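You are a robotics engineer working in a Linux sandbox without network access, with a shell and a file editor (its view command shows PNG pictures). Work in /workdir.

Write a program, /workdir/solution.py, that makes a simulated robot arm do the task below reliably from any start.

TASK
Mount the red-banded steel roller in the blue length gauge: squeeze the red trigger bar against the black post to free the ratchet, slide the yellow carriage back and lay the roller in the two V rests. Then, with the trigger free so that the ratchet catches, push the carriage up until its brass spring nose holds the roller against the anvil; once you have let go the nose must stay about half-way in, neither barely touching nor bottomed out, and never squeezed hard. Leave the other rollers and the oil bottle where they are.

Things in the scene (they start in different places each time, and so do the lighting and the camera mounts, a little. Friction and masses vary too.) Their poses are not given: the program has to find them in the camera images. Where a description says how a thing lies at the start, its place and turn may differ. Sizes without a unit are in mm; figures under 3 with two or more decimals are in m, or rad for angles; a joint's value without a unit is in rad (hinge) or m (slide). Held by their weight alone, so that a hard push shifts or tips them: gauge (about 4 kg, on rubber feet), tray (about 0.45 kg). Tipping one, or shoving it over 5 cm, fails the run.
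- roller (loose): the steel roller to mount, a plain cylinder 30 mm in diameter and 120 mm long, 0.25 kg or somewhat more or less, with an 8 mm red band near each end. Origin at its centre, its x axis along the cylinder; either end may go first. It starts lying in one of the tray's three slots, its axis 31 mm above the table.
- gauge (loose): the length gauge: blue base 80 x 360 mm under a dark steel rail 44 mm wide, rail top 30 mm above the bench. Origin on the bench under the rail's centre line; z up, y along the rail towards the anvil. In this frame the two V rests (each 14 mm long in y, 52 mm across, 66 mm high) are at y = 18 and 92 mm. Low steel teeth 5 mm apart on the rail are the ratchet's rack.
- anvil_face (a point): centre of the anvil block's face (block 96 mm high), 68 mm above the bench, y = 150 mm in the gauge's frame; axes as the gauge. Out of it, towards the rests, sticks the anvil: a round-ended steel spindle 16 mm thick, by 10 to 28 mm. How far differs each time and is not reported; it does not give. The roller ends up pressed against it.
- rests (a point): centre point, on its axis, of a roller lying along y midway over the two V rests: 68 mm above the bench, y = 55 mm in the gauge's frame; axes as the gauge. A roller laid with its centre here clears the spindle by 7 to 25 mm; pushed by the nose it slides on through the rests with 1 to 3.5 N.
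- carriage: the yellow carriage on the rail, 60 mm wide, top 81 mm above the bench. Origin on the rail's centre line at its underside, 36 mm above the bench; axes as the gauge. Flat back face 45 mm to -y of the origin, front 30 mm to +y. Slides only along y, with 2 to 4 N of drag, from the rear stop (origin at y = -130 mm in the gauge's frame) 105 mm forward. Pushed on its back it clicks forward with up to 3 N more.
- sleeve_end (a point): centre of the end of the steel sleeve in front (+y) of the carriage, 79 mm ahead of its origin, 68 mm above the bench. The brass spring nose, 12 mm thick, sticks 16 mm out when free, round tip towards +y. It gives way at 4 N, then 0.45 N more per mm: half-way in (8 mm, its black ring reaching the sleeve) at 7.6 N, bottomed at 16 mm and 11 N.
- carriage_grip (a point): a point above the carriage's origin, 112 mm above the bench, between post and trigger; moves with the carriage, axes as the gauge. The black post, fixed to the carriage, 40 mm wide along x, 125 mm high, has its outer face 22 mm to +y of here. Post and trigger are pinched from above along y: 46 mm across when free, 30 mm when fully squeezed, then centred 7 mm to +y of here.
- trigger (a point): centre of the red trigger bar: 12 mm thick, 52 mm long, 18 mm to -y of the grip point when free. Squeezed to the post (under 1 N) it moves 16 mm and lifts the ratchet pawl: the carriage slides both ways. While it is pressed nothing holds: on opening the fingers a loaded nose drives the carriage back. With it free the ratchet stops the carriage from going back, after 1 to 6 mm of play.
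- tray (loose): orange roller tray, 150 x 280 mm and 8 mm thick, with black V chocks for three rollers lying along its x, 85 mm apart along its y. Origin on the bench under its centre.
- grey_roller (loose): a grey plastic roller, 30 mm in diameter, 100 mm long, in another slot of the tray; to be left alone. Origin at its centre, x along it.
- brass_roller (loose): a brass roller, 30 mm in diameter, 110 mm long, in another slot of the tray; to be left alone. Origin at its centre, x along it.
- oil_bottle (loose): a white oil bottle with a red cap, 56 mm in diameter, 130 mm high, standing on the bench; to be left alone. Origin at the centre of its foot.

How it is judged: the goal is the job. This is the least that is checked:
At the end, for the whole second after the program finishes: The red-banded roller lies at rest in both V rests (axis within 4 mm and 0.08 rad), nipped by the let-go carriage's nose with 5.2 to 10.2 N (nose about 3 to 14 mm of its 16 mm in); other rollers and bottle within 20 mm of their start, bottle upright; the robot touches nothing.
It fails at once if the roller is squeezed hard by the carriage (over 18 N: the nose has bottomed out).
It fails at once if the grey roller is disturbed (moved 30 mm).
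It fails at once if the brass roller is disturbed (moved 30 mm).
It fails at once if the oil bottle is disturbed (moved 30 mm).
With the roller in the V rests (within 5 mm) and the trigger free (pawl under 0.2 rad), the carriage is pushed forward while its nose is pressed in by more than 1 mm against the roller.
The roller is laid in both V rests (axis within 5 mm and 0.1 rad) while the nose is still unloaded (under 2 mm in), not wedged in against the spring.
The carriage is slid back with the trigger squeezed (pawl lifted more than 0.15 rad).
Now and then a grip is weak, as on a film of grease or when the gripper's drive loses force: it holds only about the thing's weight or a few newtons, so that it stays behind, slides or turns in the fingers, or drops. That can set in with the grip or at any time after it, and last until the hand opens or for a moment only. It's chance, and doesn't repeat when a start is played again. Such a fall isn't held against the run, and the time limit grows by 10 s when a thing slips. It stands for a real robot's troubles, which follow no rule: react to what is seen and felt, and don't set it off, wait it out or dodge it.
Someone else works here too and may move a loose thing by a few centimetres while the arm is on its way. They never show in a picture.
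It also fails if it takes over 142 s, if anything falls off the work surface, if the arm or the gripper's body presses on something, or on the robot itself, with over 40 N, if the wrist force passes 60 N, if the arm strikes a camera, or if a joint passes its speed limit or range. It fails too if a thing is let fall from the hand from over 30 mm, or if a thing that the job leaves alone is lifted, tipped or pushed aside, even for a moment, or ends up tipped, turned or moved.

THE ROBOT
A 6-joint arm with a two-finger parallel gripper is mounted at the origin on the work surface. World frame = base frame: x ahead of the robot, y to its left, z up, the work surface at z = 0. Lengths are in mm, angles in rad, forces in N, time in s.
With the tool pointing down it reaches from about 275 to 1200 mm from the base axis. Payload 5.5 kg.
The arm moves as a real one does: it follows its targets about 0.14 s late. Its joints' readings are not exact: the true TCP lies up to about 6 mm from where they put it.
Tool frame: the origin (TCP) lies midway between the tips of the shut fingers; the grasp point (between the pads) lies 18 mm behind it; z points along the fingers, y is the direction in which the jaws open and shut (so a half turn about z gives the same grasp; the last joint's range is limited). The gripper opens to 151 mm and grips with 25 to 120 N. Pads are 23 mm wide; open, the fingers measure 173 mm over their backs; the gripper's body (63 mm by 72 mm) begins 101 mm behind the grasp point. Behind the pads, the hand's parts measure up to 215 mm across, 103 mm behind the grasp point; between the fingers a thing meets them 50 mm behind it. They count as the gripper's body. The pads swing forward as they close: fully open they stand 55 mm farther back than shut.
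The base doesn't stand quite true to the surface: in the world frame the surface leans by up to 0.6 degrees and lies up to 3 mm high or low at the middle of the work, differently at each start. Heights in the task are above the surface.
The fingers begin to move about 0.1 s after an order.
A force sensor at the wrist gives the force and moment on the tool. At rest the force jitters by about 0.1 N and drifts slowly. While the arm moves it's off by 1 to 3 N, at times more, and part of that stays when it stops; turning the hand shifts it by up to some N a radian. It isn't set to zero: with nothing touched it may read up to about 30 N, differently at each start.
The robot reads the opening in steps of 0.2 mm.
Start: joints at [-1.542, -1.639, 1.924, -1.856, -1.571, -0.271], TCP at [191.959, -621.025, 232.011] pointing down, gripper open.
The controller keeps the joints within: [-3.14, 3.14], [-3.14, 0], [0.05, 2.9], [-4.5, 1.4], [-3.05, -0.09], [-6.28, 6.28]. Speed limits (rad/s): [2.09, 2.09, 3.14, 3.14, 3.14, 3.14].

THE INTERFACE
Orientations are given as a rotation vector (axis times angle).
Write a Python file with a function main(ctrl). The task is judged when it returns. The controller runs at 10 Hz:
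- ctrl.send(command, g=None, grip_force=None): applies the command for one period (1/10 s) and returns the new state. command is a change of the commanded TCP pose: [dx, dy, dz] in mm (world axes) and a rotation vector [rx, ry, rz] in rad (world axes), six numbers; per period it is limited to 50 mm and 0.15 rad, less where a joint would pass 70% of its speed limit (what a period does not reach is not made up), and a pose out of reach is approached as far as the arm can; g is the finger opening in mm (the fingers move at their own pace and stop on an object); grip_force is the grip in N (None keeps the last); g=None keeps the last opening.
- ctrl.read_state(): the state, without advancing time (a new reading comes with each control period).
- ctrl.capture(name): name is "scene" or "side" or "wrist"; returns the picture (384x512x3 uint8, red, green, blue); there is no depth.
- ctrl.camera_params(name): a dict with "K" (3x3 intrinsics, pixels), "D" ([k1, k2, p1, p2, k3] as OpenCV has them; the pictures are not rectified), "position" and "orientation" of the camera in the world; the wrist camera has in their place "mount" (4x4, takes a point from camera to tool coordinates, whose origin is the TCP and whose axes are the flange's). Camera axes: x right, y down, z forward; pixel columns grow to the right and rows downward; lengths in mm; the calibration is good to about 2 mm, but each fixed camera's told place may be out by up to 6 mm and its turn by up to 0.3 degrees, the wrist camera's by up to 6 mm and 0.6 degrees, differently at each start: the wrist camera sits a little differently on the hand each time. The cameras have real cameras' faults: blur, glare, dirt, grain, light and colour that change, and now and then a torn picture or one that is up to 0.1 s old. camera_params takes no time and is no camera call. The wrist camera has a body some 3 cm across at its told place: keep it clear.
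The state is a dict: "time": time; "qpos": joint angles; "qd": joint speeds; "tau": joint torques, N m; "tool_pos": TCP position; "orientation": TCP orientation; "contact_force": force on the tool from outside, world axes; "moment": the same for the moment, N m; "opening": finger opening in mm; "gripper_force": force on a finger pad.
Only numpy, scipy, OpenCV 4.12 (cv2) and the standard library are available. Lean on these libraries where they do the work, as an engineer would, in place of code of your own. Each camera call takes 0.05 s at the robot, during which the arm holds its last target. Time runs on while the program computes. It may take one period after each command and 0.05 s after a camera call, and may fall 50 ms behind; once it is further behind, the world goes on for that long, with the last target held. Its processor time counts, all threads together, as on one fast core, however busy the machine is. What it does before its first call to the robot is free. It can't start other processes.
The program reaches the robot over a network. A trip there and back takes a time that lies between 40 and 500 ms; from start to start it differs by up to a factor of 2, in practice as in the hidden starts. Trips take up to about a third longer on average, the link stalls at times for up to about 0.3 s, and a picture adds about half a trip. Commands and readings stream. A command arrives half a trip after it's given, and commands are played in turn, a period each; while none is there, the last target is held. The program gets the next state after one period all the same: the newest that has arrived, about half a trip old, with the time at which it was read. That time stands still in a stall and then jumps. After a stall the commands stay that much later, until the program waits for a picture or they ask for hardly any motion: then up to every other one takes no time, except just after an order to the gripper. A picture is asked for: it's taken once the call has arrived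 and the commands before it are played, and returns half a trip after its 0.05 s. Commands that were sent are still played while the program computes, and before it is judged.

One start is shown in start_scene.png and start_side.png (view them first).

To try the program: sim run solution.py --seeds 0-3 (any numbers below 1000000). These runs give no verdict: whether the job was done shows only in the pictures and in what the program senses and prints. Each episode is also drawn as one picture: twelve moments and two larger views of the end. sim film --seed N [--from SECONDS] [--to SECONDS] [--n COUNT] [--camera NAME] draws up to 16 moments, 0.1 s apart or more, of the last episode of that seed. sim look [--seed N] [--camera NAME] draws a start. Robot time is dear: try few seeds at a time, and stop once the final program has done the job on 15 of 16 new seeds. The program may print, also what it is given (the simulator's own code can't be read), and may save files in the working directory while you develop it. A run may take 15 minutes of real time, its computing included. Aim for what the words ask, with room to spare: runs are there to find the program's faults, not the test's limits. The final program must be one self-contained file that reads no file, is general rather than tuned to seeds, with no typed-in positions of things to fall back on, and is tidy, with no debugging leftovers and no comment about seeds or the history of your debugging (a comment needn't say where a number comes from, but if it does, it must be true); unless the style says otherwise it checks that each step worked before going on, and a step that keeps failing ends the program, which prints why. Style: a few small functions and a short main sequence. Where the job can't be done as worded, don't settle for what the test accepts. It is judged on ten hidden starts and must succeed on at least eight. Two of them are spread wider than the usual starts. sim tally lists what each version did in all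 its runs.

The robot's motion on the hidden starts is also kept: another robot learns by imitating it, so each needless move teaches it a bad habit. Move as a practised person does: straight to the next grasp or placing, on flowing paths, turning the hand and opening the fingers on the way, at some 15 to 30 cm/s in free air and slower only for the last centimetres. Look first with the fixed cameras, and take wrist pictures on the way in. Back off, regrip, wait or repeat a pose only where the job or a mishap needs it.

View /workdir/start_scene.png

View /workdir/start_side.png

```bash
cd /workdir; ls -la; sim --help; sim run --help; sim look --help; sim film --help; nproc; python3 -c "import cv2,scipy,numpy;print(cv2.__version__,scipy.__version__,numpy.__version__)"; pip list 2>/dev/null
```

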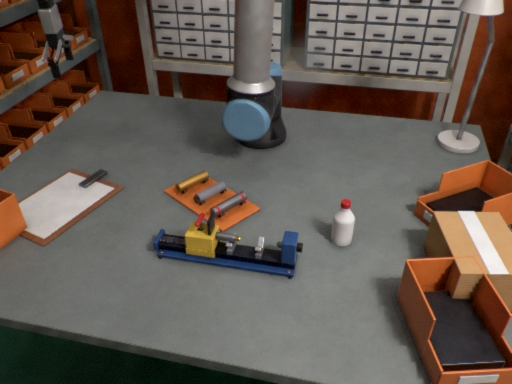

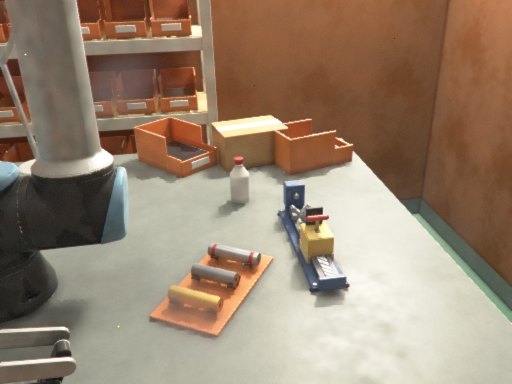

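```text
total 524
drwxr-xr-x  3 agent agent   4096 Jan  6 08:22 .
drwxr-xr-x 23 root  root    4096 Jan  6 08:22 ..
drwxr-xr-x  2 agent agent   4096 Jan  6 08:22 pics
-rw-r--r--  1 agent agent 271516 Jan  1  1970 start_scene.png
-rw-r--r--  1 agent agent 245897 Jan  1  1970 start_side.png
usage: sim [-h] {run,look,film,tally} ...

positional arguments:
  {run,look,film,tally}

options:
  -h, --help            show this help message and exit
usage: sim run [-h] [--seeds SEEDS] [--film] program

positional arguments:
  program

options:
  -h, --help     show this help message and exit
  --seeds SEEDS
  --film
usage: sim look [-h] [--seed SEED] [--camera CAMERA]

options:
  -h, --help       show this help message and exit
  --seed SEED
  --camera CAMERA
usage: sim film [-h] [--seed SEED] [--from START] [--to STOP] [--n N]
                [--camera CAMERA]

options:
  -h, --help       show this help message and exit
  --seed SEED
  --from START
  --to STOP
  --n N
  --camera CAMERA
4
4.12.0 1.16.1 2.3.5
```

```bash
cd /workdir; for s in 1 2 3; do sim look --seed $s; done; sim look --seed 1 --camera wrist; ls pics; sim tally
```

```text
picture: /workdir/pics/look_1.png
picture: /workdir/pics/look_2.png
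picture: /workdir/pics/look_3.png
picture: /workdir/pics/look_4.png
look_1.png
look_2.png
look_3.png
look_4.png
no runs yet
```

View /workdir/pics/look_1.png

View /workdir/pics/look_2.png

View /workdir/pics/look_3.png

View /workdir/pics/look_4.png

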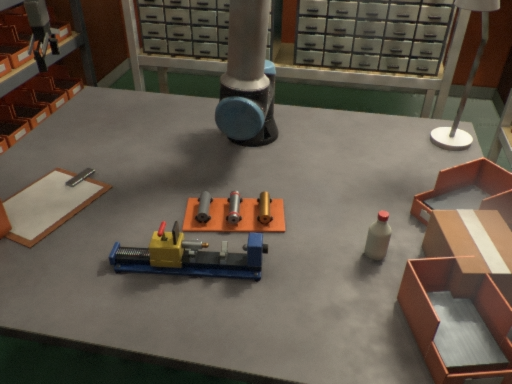

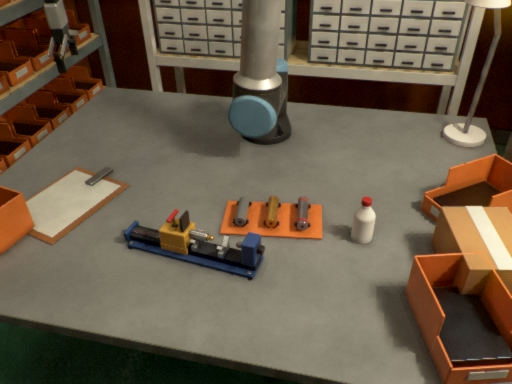

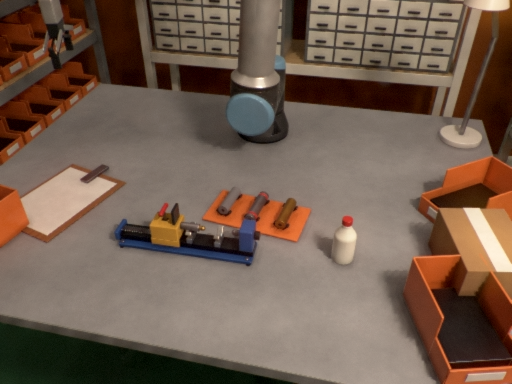

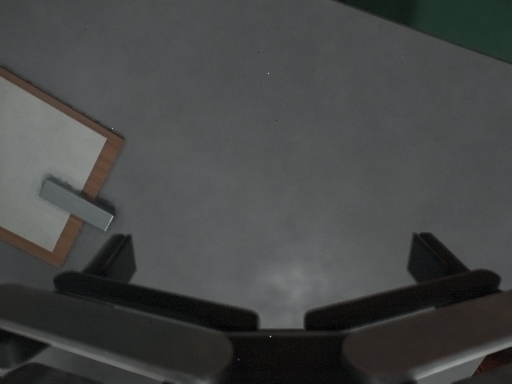

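```bash
cd /workdir; mkdir -p dev data; cat > dev/probe0.py <<'E'
import pickle, time, numpy as np, os
def main(ctrl):
    d={'state':ctrl.read_state()}
    for n in ('scene','side','wrist'):
        d[n]=(ctrl.capture(n),ctrl.camera_params(n)); print(n,ctrl.read_state()['time'])
    k=len([f for f in os.listdir('/workdir/data') if f.startswith('s0_')])
    name='/workdir/data/s0_%08x.pkl'%(int(d['scene'][0].sum()))
    pickle.dump(d,open(name,'wb')); print(name)
    np.set_printoptions(precision=3,suppress=True)
    print(d['state']); print([d[n][1] for n in ('scene','side','wrist')])
E
time sim run dev/probe0.py --seeds 0-1; ls data pics
```

```text
seed 0: ran (3.28 s)
  peaks (forces smoothed over 0.04 s; joint_speed as a share of its limit): {'wrist_N': 0.07, 'joint_speed': 0.0}
  printed:
    scene 0.4417
    side 1.1333
    wrist 1.7917
    /workdir/data/s0_038af276.pkl
    {'time': 0.0, 'qpos': array([-1.542, -1.639,  1.924, -1.856, -1.571, -0.271]), 'qd': array([ 0.   , -0.   , -0.002, -0.001, -0.001, -0.   ]), 'tau': array([ -0.175, -40.217, -47.215,  -4.524,  -0.007,   0.003]), 'tool_pos': array([ 191.956, -621.022,  232.007]), 'orientation': array([ 2.528, -1.865, -0.   ]), 'contact_force': array([  3.239,   6.229, -10.434]), 'moment': array([ 0.207, -0.011,  0.058]), 'gripper_force': 0.0, 'opening': 150.804}
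    [{'K': array([[473.493,   0.   , 251.127],
           [  0.   , 473.493, 210.38 ],
           [  0.   ,   0.   ,   1.   ]]), 'D': array([0.011, 0.   , 0.   , 0.   , 0.   ]), 'position': array([1511.939,  330.096,  862.538]), 'orientation': array([-1.489, -1.909,  0.912])}, {'K': array([[484.053,   0.   , 268.94 ],
           [  0.   , 484.053, 202.913],
           [  0.   ,   0.   ,   1.   ]]), 'D': array([-0.002,  0.   ,  0.   ,  0.   ,  0.   ]), 'position': array([ 419.349, -923.542,  589.287]), 'orientation': array([-2.015,  0.147, -0.103])}, {'K': array([[350.571,   0.   , 255.5  ],
           [  0.   , 351.584, 191.5  ],
           [  0.   ,   0.   ,   1.   ]]), 'D': array([-0.063,  0.06 ,  0.   ,  0.   ,  0.   ]), 'mount': array([[  -0.   ,   -0.938,   -0.347,   93.314],
           [   1.   ,   -0.001,    0.001,  -12.125],
           [  -0.001,   -0.347,    0.938, -222.598],
           [   0.   ,    0.   ,    0.   ,    1.   ]])}]
seed 1: ran (2.99 s)
  peaks (forces smoothed over 0.04 s; joint_speed as a share of its limit): {'wrist_N': 0.03, 'joint_speed': 0.0}
  printed:
    scene 0.375
    side 1.0
    wrist 1.4833
    /workdir/data/s0_0311b225.pkl
    {'time': 0.0, 'qpos': array([-1.542, -1.639,  1.924, -1.856, -1.571, -0.271]), 'qd': array([-0.   ,  0.   , -0.002,  0.   ,  0.001,  0.001]), 'tau': array([  0.365, -40.713, -47.118,  -4.504,   0.027,   0.008]), 'tool_pos': array([ 191.96 , -621.026,  232.009]), 'orientation': array([ 2.528, -1.865,  0.   ]), 'contact_force': array([ 0.929, -5.936, -2.691]), 'moment': array([0.022, 0.001, 0.018]), 'gripper_force': 0.0, 'opening': 150.804}
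    [{'K': array([[473.493,   0.   , 251.127],
           [  0.   , 473.493, 210.38 ],
           [  0.   ,   0.   ,   1.   ]]), 'D': array([0.011, 0.   , 0.   , 0.   , 0.   ]), 'position': array([1521.334,  313.926,  812.251]), 'orientation': array([-1.501, -1.864,  0.923])}, {'K': array([[484.053,   0.   , 268.94 ],
           [  0.   , 484.053, 202.913],
           [  0.   ,   0.   ,   1.   ]]), 'D': array([-0.002,  0.   ,  0.   ,  0.   ,  0.   ]), 'position': array([ 423.846, -905.584,  608.335]), 'orientation': array([-2.033,  0.19 , -0.07 ])}, {'K': array([[350.571,   0.   , 255.5  ],
           [  0.   , 351.584, 191.5  ],
           [  0.   ,   0.   ,   1.   ]]), 'D': array([-0.063,  0.06 ,  0.   ,  0.   ,  0.   ]), 'mount': array([[  -0.   ,   -0.938,   -0.347,   93.314],
           [   1.   ,   -0.001,    0.001,  -12.13 ],
           [  -0.001,   -0.347,    0.938, -222.594],
           [   0.   ,    0.   ,    0.   ,    1.   ]])}]
2 run
data:
s0_0311b225.pkl
s0_038af276.pkl

pics:
look_1.png
look_2.png
look_3.png
look_4.png

real	0m5.421s
user	0m0.026s
sys	0m0.004s
```

```bash
cd /workdir; sed -i '/print(d\[/d; s/; print(n,ctrl.read_state()\[.time.\])//' dev/probe0.py; sim run dev/probe0.py --seeds 2-15 > dev/p0.log; python3 - <<'E'
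import re,os
t=open('dev/p0.log').read()
names=['/workdir/data/s0_038af276.pkl','/workdir/data/s0_0311b225.pkl']+re.findall(r'/workdir/data/\S+',t)
for i,n in enumerate(names): os.rename(n,f'data/start{i}.pkl')
print(re.findall(r'ran \((.*?) s',t))
import pickle,cv2,numpy as np
for cam,(y0,y1,x0,x1) in (('scene',(130,330,70,420)),('side',(150,384,90,440))):
    ims=[pickle.load(open(f'data/start{i}.pkl','rb'))[cam][0][y0:y1,x0:x1,::-1] for i in range(16)]
    cv2.imwrite(f'dev/{cam}.png',np.vstack([np.hstack(ims[4*r:4*r+4]) for r in range(4)]))
E
```

View /workdir/dev/scene.png

View /workdir/dev/side.png

```text
['3.54', '3.59', '3.75', '3.14', '3.28', '3.48', '3.85', '2.94', '3.61', '3.92', '2.95', '3.33', '3.78', '3.93']
```

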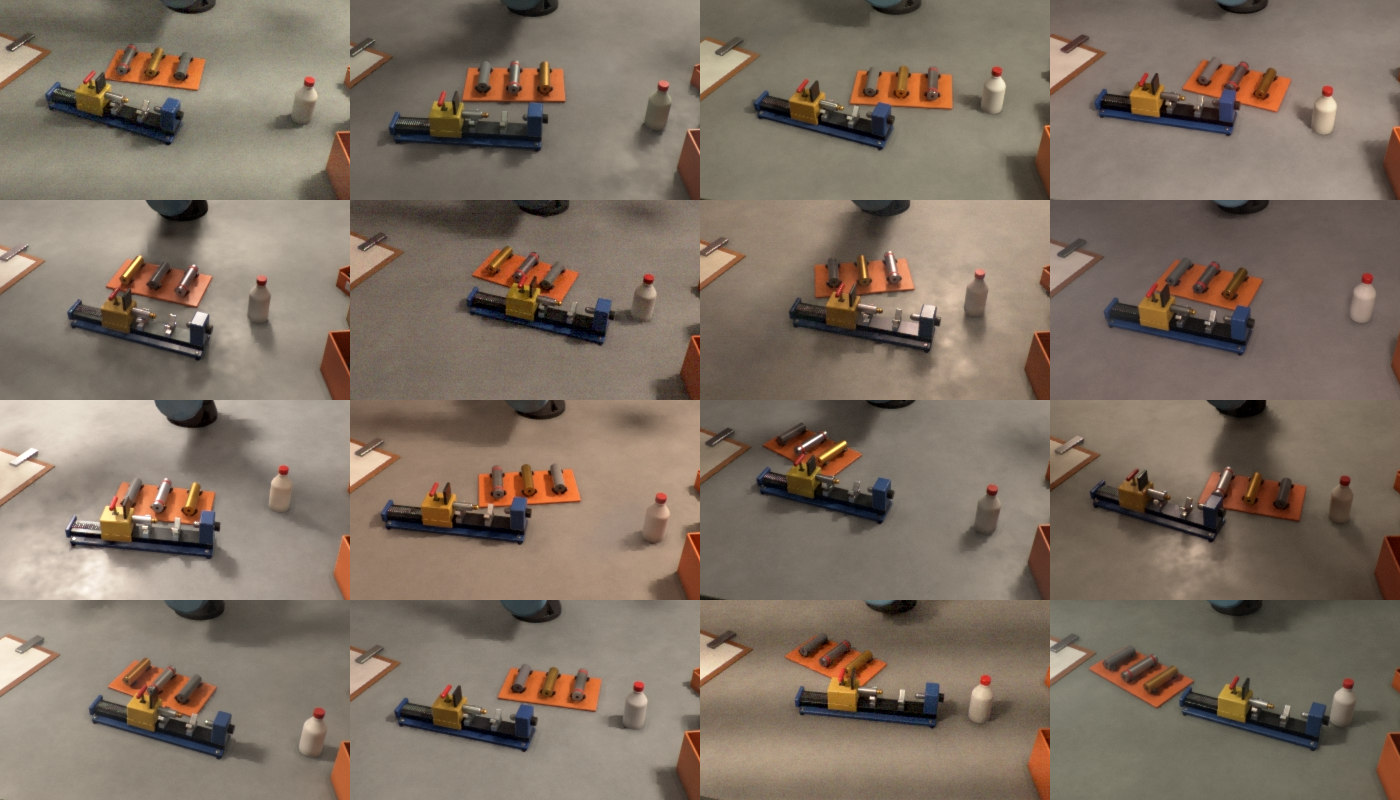

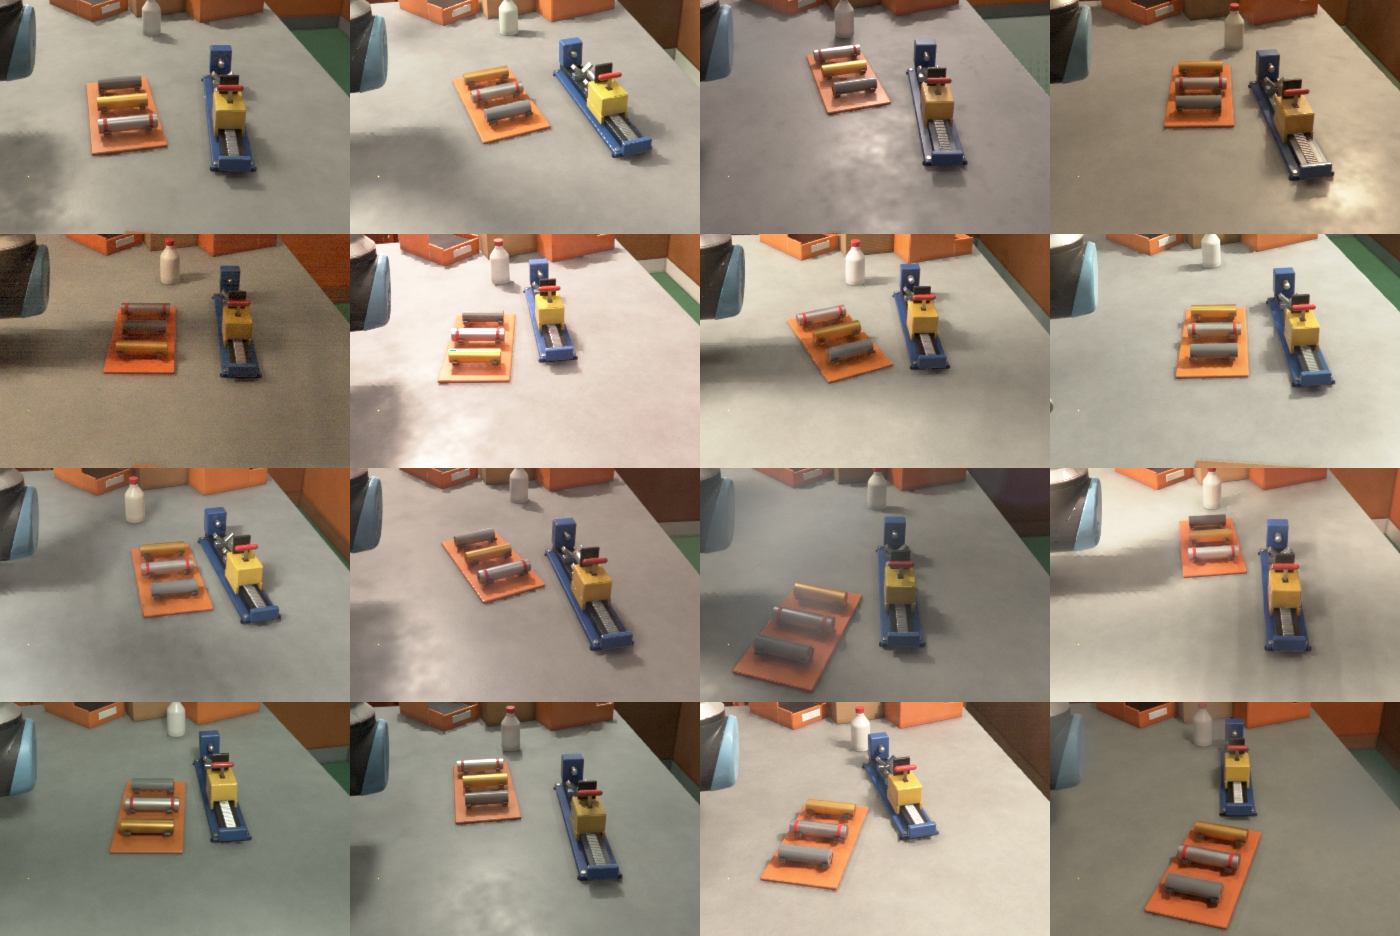

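```bash
cd /workdir; cat > dev/top.py <<'E'
import pickle,cv2,numpy as np
from scipy.spatial.transform import Rotation as R
def top(img,p,z):
    X,Y=np.meshgrid(np.arange(250,1000,1.),np.arange(500,-500,-1.))
    P=np.stack([X,Y,X*0+z],-1).reshape(-1,3)
    c=(P-p['position'])@R.from_rotvec(p['orientation']).as_matrix()
    uv=(c[:,:2]/c[:,2:])*p['K'][0,0]+p['K'][:2,2]
    uv=uv.reshape(*X.shape,2).astype(np.float32)
    return cv2.remap(img,uv[...,0],uv[...,1],cv2.INTER_CUBIC)[...,::-1]
d=pickle.load(open('data/start1.pkl','rb'))
cv2.imwrite('dev/a.png',np.hstack([top(*d['scene'],20),top(*d['side'],20)]))
E
python3 dev/top.py
```

View /workdir/dev/a.png

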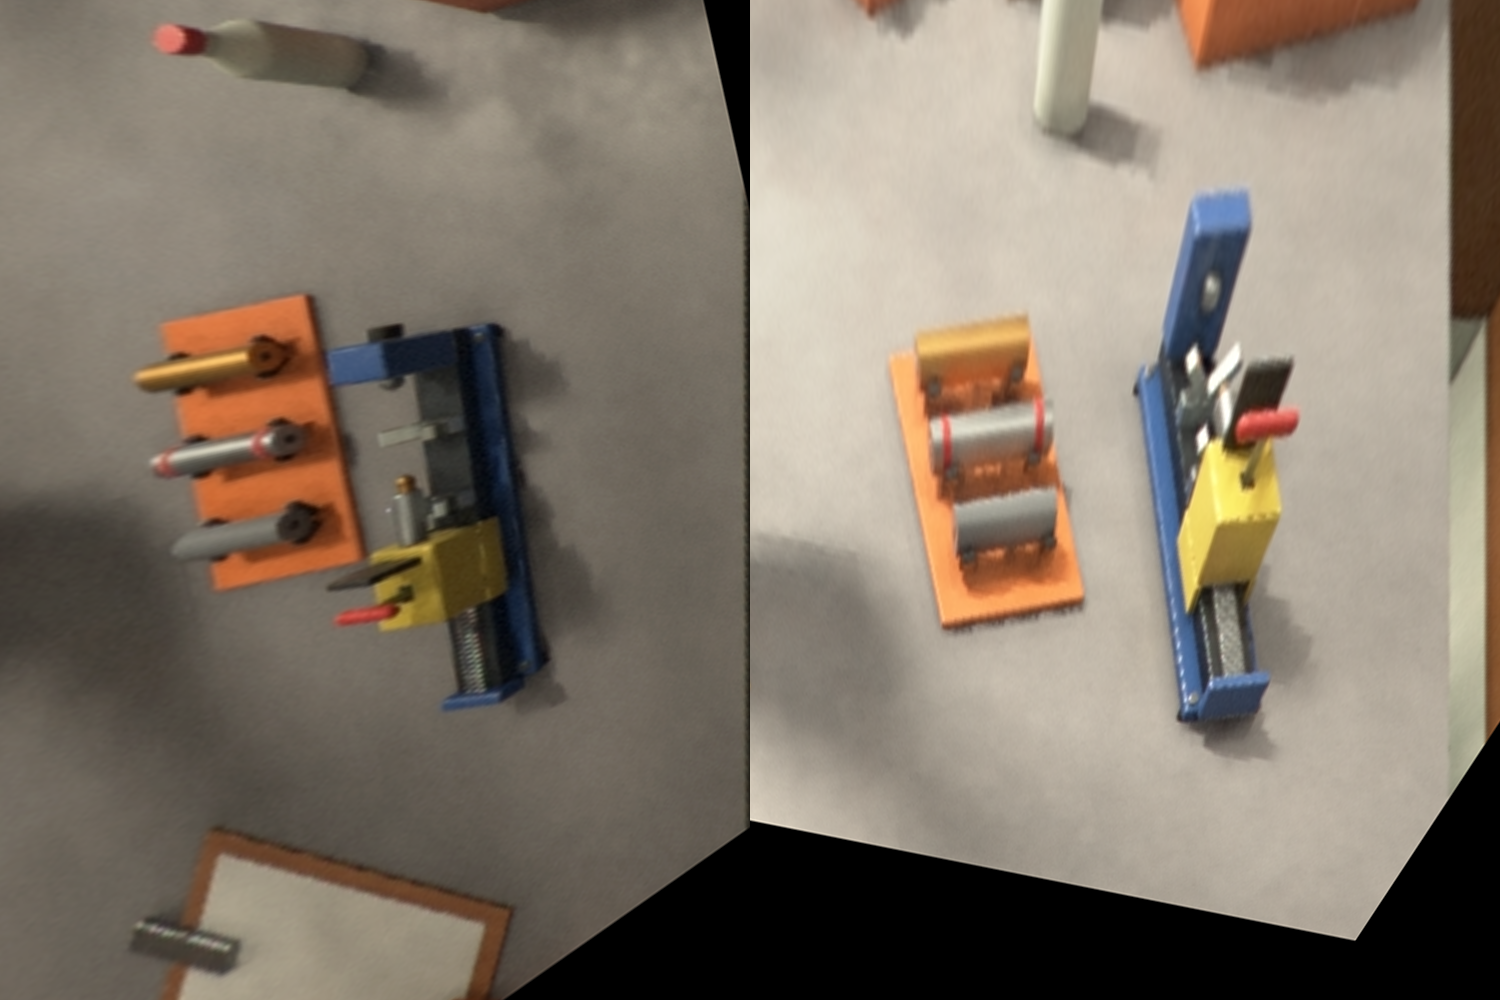

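```bash
cd /workdir; cat > dev/probe1.py <<'E'
import pickle, numpy as np
from scipy.spatial.transform import Rotation as R
def down(yaw,tilt=0): return R.from_euler('z',yaw)*R.from_euler('x',np.pi)*R.from_euler('y',tilt)
def main(ctrl):
    s=ctrl.read_state(); cur=[np.array(s['tool_pos']),R.from_rotvec(s['orientation'])]; out=[]; log=[]
    def go(p,r,g=None):
        p=np.array(p,float); dp=p-cur[0]; dr=(r*cur[1].inv()).as_rotvec()
        n=int(max(np.linalg.norm(dp)/20,np.linalg.norm(dr)/.07,6))+1
        t=np.linspace(0,1,n+1); u=np.diff(3*t*t-2*t**3)
        for k in u: log.append(ctrl.send(np.r_[dp*k,dr*k],g))
        for k in range(3): log.append(ctrl.send(np.zeros(6),g))
        cur[:]=p,r
    def shot(all=False):
        a=ctrl.read_state(); im=ctrl.capture('wrist'); b=ctrl.read_state(); c=ctrl.send(np.zeros(6))
        print(a['time'],b['time'],c['time'],np.round(a['tool_pos']-cur[0],2),np.round(b['tool_pos']-cur[0],2),c['opening'],c['contact_force'].round(1))
        out.append(dict(img=im,state=c,par=ctrl.camera_params('wrist')))
    y=.11; G=lambda a,b,z:[705+a*np.cos(y)-b*np.sin(y),-12+a*np.sin(y)+b*np.cos(y),z]
    go(G(0,-30,260),down(y),70);shot()
    go(G(0,-50,170),down(y),70);shot()
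    go(G(0,70,150),down(y),50);shot()
    go(G(0,40,160),down(y+1.57),30);shot()
    go(G(0,-60,160),down(y+1.57),0);shot()
    go(G(0,-150,150),down(y+1.57),0);shot()
    go(G(-60,0,200),down(y+1.57),100);shot()
    go([505,55,200],down(.19),60);shot()
    go([505,55,110],down(.19),60);shot()
    go(G(-60,0,170),down(y,0.5),60);shot()
    pickle.dump((out,log),open('/workdir/data/survey1.pkl','wb'))
E
sim run dev/probe1.py --seeds 1; python3 - <<'E'
import pickle,cv2,numpy as np
o,l=pickle.load(open('/workdir/data/survey1.pkl','rb'))
ims=[x['img'][...,::-1] for x in o]; ims+= [ims[0]*0]*2
cv2.imwrite('/workdir/dev/a.png',np.vstack([np.hstack(ims[3*r:3*r+3]) for r in range(4)]))
E
```

View /workdir/dev/a.png

```text
seed 1: ran (25.25 s)
  peaks (forces smoothed over 0.04 s; joint_speed as a share of its limit): {'wrist_N': 1.86, 'joint_speed': 0.33}
  printed:
    4.0333 4.6167 4.7333 [-5.76 -6.49 -0.32] [-0.01 -0.   -0.  ] 69.91499999999999 [ 1.4 -3.5 -2.8]
    5.7167 6.3083 6.3917 [-0.38  4.49 20.44] [-0.  0.  0.] 69.91499999999999 [ 1.4 -3.4 -2.6]
    7.4083 8.025 8.1083 [  3.43 -29.01   4.87] [ 0.   -0.    0.01] 49.914 [ 1.7 -3.6 -2.6]
    10.7167 11.3583 11.4667 [-0.09  0.91 -0.3 ] [0.   0.   0.01] 29.913 [-0.8 -2.4 -2.8]
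    12.4583 13.0417 13.1417 [-2.220e+00  2.184e+01  2.000e-02] [0.   0.01 0.  ] 0.0 [-1.1 -2.5 -2.5]
    14.1667 14.6833 14.8417 [-1.43 13.91  1.54] [-0.    0.    0.01] 0.0 [-1.1 -2.5 -2.6]
    16.0417 16.6417 16.775 [  8.51 -15.3   -5.2 ] [ 0.   -0.01  0.  ] 100.005 [-1.  -2.7 -2.7]
    19.2833 19.9083 20.0 [ 4.16 -2.16  0.03] [-0.  0. -0.] 60.003 [ 1.5 -3.2 -2.8]
    21.0083 21.6 21.6917 [ 0.18 -0.04 20.26] [-0.01  0.    0.01] 60.003 [ 1.4 -2.9 -2.5]
    22.9 23.4917 23.6 [-19.71  10.76  -9.12] [-0.01 -0.   -0.01] 60.003 [ 0.7 -3.5 -1.9]
seed 1 drawn, picture: /workdir/pics/film_17_1.png
1 run
```

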